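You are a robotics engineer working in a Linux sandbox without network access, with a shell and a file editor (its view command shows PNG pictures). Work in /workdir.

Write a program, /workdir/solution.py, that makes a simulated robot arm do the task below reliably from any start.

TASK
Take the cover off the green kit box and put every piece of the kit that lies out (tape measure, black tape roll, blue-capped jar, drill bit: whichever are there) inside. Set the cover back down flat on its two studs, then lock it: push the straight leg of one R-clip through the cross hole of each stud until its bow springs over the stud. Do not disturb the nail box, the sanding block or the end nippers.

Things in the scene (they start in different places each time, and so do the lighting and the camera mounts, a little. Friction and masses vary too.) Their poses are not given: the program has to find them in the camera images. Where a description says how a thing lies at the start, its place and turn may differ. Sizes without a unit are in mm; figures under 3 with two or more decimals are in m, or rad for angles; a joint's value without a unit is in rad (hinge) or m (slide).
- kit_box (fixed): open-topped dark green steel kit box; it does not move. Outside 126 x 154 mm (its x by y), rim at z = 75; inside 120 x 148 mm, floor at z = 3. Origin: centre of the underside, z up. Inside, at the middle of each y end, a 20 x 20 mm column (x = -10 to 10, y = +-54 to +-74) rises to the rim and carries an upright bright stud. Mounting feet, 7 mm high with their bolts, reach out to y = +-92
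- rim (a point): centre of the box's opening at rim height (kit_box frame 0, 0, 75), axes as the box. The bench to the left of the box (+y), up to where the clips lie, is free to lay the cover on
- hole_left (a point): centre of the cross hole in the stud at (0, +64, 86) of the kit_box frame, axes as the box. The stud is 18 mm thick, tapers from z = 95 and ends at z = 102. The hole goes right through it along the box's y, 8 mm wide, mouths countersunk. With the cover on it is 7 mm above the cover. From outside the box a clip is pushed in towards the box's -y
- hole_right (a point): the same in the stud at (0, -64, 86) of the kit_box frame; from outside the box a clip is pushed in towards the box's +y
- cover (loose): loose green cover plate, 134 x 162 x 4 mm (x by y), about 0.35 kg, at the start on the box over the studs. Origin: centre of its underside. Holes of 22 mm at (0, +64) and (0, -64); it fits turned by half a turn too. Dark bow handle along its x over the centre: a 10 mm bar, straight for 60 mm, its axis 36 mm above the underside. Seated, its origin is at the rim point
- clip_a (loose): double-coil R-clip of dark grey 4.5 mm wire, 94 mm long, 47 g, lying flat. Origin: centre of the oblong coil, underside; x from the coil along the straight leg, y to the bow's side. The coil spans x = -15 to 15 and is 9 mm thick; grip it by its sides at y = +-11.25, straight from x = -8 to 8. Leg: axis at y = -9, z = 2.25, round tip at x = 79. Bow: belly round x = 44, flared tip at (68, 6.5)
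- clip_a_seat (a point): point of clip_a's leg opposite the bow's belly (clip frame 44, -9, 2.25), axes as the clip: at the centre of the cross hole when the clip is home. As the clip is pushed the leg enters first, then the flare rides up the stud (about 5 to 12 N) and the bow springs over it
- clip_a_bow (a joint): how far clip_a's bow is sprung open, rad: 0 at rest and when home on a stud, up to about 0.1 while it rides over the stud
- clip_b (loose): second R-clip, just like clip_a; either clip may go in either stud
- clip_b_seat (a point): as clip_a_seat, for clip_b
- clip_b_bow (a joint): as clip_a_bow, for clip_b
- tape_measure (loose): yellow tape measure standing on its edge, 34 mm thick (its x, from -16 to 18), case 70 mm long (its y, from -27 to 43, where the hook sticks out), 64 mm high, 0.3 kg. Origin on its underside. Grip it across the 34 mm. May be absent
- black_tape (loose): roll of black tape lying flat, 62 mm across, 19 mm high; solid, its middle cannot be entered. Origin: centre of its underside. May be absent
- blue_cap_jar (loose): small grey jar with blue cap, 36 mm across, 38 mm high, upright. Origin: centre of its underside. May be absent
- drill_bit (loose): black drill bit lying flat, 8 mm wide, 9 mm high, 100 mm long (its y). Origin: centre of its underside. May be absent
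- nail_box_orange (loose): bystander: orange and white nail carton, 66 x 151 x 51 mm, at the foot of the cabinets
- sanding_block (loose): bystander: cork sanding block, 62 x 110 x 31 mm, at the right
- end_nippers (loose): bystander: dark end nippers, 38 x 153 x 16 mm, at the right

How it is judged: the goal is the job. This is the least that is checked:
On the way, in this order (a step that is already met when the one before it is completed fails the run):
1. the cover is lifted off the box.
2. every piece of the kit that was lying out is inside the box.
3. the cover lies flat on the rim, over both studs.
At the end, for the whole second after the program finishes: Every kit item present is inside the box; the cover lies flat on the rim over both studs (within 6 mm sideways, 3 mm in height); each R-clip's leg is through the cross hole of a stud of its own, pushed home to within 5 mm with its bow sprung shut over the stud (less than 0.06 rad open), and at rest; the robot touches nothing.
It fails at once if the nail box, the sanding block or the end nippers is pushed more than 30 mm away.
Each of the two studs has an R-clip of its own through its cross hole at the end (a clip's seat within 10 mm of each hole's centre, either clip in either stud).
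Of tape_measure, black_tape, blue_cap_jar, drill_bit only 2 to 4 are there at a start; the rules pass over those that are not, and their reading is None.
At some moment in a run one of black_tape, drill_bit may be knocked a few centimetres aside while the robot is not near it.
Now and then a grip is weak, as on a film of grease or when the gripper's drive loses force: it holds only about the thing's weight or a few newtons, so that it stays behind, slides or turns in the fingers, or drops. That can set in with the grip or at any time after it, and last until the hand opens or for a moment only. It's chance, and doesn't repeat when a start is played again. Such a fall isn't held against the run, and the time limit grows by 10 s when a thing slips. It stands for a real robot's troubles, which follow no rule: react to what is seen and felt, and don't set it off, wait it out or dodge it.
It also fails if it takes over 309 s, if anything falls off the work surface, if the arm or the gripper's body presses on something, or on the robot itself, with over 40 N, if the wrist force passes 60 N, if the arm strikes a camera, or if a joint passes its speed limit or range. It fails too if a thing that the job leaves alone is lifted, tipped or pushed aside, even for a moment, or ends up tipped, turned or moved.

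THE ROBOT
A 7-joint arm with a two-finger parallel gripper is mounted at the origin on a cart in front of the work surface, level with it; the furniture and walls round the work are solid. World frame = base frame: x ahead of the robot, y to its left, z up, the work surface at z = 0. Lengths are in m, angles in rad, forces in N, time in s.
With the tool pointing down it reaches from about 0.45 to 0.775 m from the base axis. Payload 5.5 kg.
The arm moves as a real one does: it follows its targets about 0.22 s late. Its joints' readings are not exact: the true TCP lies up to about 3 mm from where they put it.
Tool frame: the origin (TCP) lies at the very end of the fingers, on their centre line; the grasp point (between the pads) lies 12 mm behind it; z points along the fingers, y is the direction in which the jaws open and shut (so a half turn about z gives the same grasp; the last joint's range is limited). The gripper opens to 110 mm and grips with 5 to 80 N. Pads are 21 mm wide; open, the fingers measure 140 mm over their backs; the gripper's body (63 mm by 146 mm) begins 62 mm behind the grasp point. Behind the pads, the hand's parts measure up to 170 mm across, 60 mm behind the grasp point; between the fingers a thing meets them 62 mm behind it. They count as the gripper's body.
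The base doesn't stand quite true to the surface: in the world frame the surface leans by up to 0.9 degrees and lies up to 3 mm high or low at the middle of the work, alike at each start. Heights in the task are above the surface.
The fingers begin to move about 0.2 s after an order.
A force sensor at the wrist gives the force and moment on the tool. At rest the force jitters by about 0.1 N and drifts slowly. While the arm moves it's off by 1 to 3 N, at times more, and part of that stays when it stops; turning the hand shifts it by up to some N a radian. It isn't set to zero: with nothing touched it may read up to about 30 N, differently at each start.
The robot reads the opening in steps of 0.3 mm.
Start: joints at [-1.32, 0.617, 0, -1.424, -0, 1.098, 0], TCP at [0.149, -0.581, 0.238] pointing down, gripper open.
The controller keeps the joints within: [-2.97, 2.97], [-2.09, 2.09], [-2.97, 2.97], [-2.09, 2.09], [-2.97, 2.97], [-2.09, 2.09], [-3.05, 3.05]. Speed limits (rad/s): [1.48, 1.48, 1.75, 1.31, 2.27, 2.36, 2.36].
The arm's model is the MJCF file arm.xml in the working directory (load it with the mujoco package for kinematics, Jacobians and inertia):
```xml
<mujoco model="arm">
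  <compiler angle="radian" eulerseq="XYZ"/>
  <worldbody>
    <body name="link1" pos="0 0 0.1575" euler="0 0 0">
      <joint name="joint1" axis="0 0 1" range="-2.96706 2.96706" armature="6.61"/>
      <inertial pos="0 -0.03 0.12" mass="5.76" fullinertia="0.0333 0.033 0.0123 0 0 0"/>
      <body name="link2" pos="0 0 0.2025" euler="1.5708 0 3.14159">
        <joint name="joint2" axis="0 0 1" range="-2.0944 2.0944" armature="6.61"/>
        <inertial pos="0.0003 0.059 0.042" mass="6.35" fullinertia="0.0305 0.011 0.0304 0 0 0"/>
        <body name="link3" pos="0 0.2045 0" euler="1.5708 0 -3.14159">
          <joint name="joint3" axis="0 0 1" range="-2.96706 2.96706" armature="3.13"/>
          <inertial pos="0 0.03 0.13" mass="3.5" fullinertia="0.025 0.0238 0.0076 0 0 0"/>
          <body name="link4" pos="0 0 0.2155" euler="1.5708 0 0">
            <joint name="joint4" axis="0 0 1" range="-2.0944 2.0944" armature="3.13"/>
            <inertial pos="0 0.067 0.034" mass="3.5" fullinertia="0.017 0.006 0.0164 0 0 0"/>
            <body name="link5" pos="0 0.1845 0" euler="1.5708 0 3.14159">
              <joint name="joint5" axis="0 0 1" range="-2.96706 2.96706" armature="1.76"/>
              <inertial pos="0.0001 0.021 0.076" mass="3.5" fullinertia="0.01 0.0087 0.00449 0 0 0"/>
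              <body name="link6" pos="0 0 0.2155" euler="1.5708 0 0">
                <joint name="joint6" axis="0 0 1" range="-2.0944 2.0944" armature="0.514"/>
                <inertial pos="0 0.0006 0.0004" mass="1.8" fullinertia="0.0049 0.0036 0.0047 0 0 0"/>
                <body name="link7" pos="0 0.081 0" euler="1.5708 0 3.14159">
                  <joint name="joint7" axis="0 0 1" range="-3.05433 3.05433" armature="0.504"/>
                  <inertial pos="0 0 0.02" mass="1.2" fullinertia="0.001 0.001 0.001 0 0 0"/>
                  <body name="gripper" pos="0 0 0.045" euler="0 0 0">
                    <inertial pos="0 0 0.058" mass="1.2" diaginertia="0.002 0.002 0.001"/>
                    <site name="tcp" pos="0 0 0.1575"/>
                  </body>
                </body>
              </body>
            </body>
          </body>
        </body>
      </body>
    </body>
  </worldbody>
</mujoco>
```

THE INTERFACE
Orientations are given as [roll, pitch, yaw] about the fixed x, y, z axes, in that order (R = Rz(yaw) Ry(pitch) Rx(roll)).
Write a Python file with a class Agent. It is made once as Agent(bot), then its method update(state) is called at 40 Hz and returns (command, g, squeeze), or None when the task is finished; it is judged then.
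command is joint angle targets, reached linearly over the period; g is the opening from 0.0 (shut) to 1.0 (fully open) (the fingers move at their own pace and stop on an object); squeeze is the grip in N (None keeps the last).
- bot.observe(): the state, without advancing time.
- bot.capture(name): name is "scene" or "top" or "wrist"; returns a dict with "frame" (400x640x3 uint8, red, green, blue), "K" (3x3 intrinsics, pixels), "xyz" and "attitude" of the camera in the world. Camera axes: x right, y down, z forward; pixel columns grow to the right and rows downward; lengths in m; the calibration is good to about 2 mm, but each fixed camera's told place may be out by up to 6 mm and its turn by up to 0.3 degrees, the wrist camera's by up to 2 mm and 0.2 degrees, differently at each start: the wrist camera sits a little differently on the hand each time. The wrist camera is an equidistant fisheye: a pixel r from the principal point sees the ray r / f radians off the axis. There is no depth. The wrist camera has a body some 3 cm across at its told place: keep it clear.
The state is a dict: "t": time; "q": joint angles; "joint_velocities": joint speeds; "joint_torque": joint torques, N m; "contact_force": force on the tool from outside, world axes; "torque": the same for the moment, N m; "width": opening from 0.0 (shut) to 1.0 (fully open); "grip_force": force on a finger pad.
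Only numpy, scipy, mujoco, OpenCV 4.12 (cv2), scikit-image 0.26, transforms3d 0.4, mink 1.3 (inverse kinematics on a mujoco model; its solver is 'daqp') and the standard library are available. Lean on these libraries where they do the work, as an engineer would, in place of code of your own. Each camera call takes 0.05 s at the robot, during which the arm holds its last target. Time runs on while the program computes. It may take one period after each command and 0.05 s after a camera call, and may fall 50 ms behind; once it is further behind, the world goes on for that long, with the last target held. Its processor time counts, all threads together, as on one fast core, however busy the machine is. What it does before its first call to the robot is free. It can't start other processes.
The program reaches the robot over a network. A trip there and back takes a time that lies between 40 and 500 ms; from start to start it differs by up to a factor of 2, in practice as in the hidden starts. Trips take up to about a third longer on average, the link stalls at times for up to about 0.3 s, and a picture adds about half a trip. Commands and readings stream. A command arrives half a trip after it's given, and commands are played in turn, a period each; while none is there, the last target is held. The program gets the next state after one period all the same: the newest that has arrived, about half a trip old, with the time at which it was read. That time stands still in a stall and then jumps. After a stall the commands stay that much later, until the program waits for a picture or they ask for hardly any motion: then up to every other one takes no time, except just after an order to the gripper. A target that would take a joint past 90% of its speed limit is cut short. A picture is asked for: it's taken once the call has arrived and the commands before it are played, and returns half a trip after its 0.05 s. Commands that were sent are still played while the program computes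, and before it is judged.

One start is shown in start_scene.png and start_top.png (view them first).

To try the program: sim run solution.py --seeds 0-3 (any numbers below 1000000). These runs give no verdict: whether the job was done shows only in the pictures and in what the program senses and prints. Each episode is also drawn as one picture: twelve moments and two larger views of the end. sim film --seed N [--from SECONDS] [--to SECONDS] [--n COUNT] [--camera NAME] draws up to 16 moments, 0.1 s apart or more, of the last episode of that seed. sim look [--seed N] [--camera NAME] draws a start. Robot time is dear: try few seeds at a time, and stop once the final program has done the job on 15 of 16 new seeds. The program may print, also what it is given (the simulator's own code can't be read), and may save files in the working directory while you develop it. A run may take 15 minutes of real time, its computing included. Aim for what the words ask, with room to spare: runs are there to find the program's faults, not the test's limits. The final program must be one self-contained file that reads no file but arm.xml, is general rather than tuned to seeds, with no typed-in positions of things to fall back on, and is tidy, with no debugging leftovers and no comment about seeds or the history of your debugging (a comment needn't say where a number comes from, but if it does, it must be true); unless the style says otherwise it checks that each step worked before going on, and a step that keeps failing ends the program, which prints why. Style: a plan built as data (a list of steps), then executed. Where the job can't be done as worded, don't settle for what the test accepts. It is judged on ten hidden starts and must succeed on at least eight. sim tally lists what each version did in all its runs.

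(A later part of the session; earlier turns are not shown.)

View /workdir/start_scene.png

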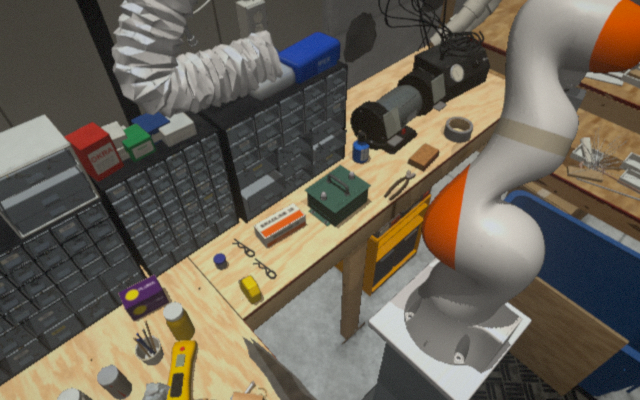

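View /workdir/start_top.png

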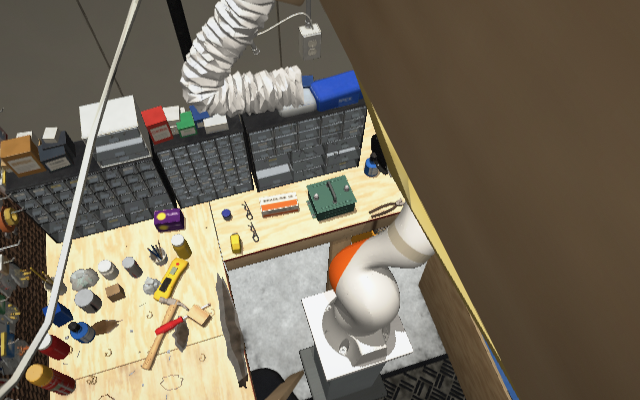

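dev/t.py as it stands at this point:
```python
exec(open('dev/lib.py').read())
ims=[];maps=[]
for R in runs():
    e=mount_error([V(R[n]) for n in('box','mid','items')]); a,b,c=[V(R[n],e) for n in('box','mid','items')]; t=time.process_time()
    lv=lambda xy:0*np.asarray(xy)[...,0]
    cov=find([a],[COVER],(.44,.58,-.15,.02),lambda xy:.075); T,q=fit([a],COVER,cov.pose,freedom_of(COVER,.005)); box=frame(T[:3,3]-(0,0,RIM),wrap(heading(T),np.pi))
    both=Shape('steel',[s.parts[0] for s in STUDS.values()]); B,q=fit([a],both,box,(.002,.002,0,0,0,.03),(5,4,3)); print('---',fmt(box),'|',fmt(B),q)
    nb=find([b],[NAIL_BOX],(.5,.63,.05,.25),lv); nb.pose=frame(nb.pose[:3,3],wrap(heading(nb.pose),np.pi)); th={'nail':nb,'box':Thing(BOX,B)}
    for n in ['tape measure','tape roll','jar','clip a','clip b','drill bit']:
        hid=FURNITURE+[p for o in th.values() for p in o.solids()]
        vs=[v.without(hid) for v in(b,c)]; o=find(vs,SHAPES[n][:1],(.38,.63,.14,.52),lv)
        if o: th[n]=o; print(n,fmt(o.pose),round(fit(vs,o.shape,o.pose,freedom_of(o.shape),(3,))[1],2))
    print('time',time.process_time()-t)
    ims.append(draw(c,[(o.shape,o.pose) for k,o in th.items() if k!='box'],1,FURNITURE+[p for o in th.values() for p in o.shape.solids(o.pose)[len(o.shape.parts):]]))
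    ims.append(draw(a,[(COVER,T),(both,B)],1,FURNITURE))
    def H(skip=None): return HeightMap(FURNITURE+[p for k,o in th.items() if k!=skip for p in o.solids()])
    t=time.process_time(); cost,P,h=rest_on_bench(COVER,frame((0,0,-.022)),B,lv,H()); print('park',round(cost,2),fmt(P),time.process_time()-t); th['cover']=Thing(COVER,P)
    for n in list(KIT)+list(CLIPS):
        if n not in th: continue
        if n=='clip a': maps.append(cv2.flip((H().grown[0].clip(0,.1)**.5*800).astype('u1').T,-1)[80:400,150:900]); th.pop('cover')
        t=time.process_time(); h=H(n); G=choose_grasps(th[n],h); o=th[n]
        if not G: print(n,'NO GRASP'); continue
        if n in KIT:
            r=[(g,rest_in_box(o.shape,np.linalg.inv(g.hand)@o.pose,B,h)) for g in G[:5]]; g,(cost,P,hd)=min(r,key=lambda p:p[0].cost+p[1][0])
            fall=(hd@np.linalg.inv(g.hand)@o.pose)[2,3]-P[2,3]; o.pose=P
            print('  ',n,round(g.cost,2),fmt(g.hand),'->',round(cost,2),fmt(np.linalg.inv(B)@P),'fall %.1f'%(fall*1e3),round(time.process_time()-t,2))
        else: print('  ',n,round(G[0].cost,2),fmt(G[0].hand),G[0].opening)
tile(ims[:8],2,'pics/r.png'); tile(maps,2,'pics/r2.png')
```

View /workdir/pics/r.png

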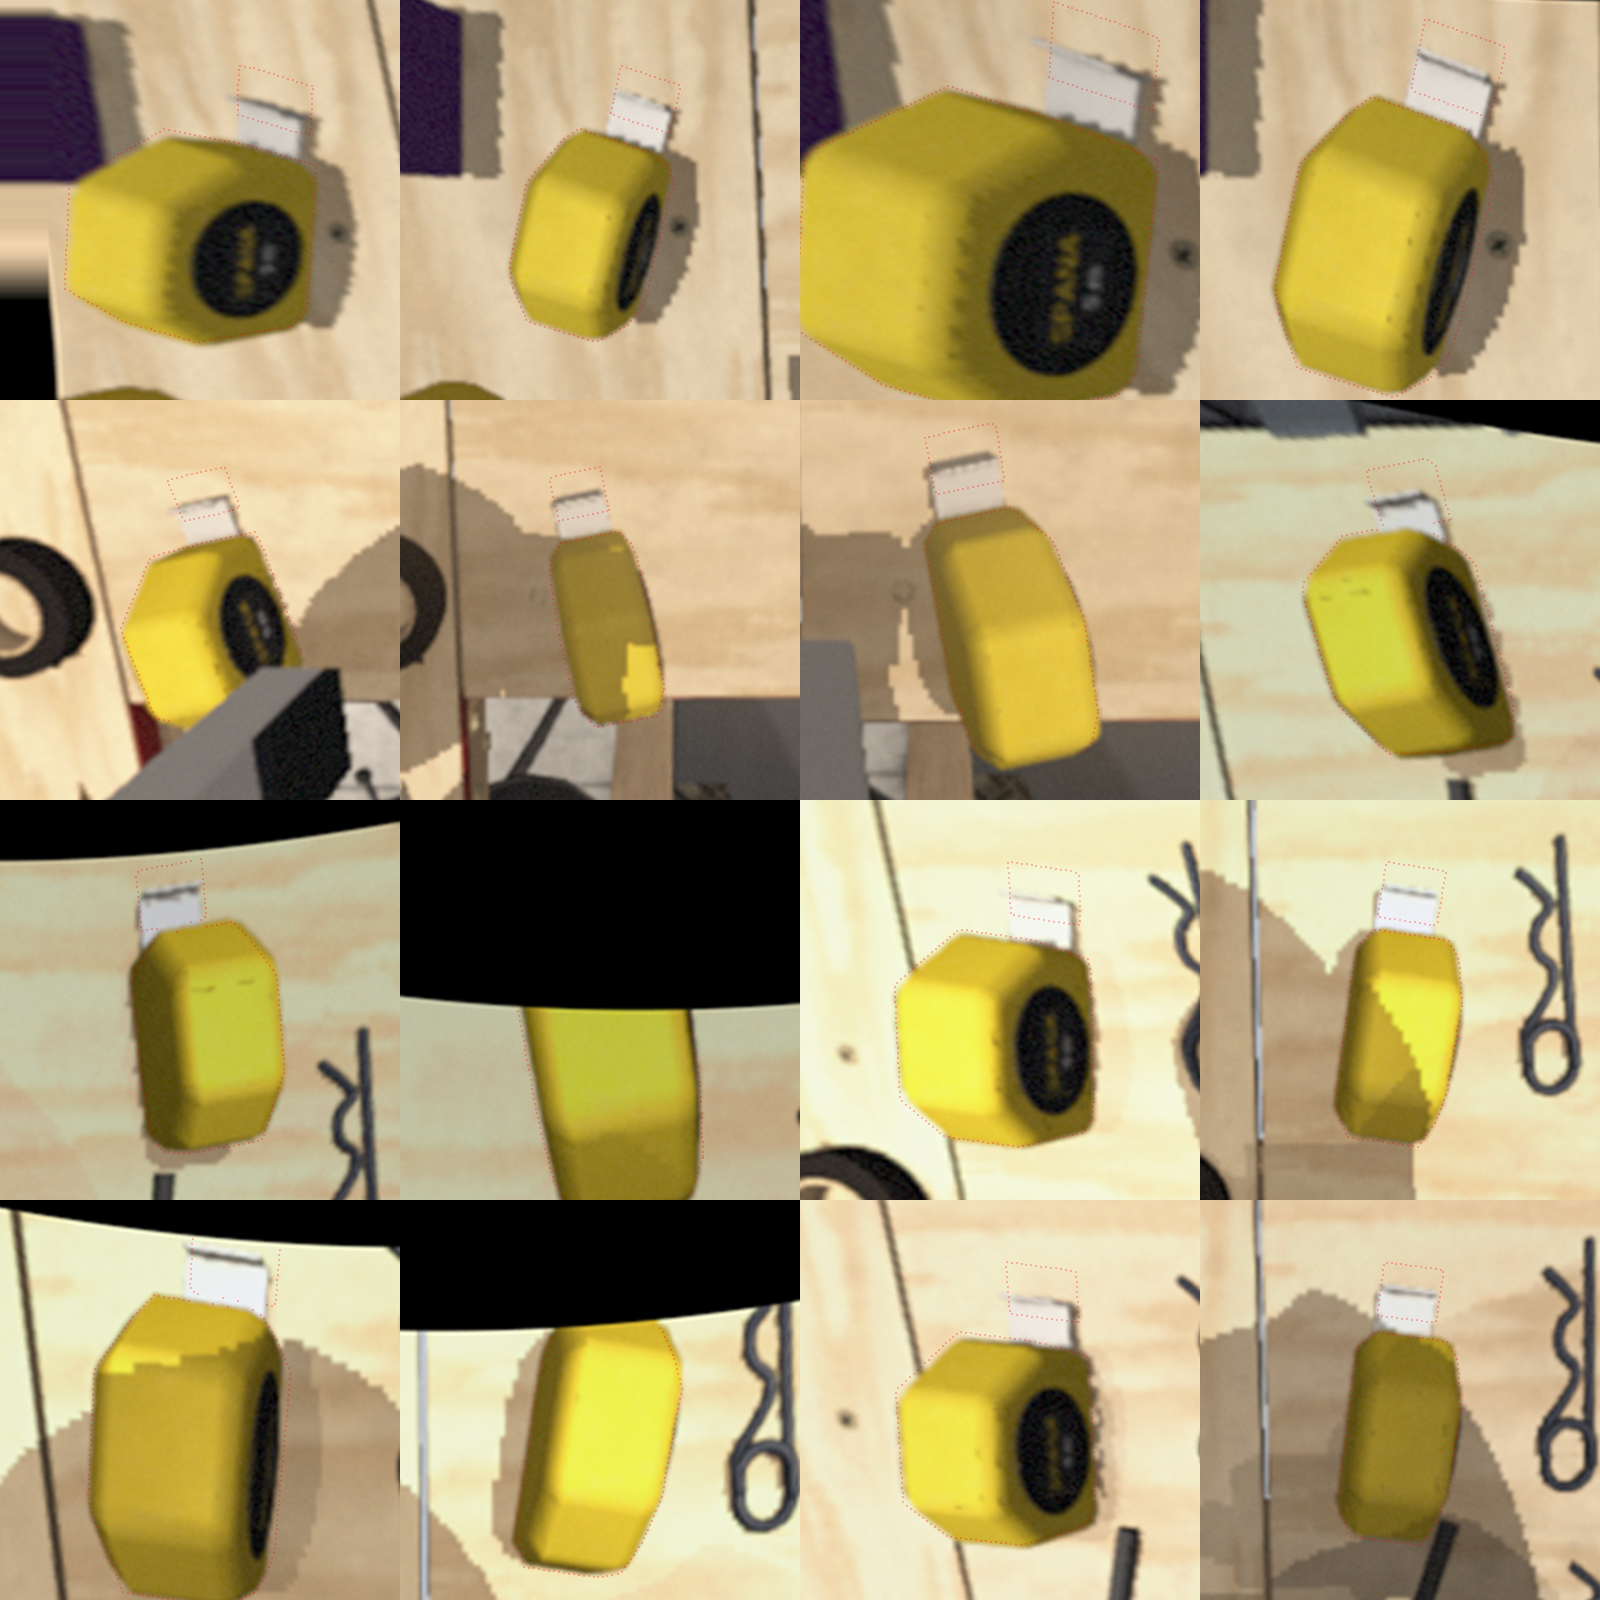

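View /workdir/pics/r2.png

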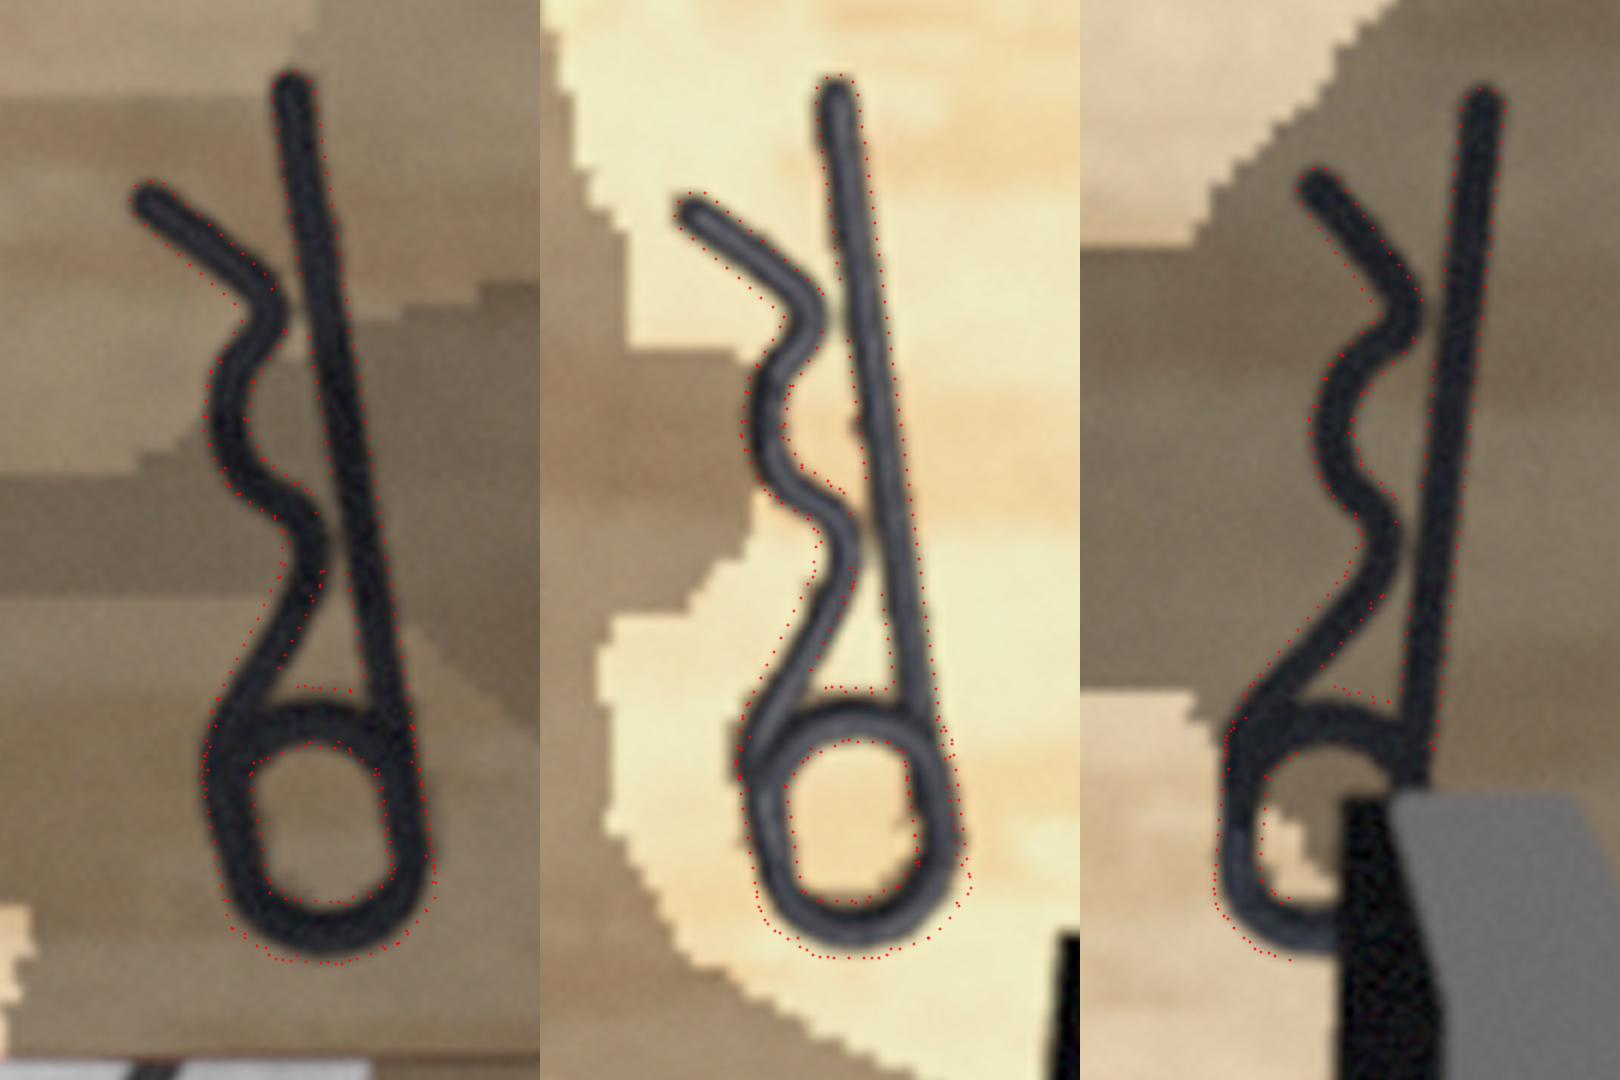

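```bash
cd /workdir; cat > dev/t.py <<'E'
exec(open('dev/lib.py').read())
ims=[]; lv=lambda xy:0*np.asarray(xy)[...,0]
for R in runs()[:4]:
    e=mount_error([V(R[n]) for n in('box','mid','items')]); b,c,d=[V(R[n],e) for n in('mid','items','clips')]
    nb=find([b],[NAIL_BOX],(.5,.63,.05,.25),lv); T,q=fit([b,c,d],NAIL_BOX,frame(nb.pose[:3,3],wrap(heading(nb.pose),np.pi)),freedom_of(NAIL_BOX,.005)); print(fmt(nb.pose),fmt(T),q)
    S=[apply(T,NAIL_BOX.extras[0])]
    for v in(b,c):
        im=draw(v,[(NAIL_BOX,T)],2,S+FURNITURE); u=v.project(T[:3,3])*2
        ims.append(cv2.getRectSubPix(im,(900,400),(float(u[0]),float(max(u[1],200)))))
tile(ims,2,'pics/r.png')
E
OMP_NUM_THREADS=1 python dev/t.py
```

View /workdir/pics/r.png

```text
[584.4 168.2   0. ] yaw 2.1 rp [0. 0.] [585.9 168.8  -0.8] yaw 2.1 rp [0. 0.] 0.7550335570469798
[584.3 168.    0. ] yaw 2.0 rp [0. 0.] [585.9 168.6  -0.7] yaw 2.0 rp [0. 0.] 0.7378151260504202
[550.6 107.4   0. ] yaw 8.1 rp [0. 0.] [552.4 106.7  -2.6] yaw 8.2 rp [0. 0.] 0.7047308319738989
[584.4 167.7   0. ] yaw 1.9 rp [0. 0.] [586.  167.9  -0.5] yaw 2.0 rp [0. 0.] 0.7658227848101266
```

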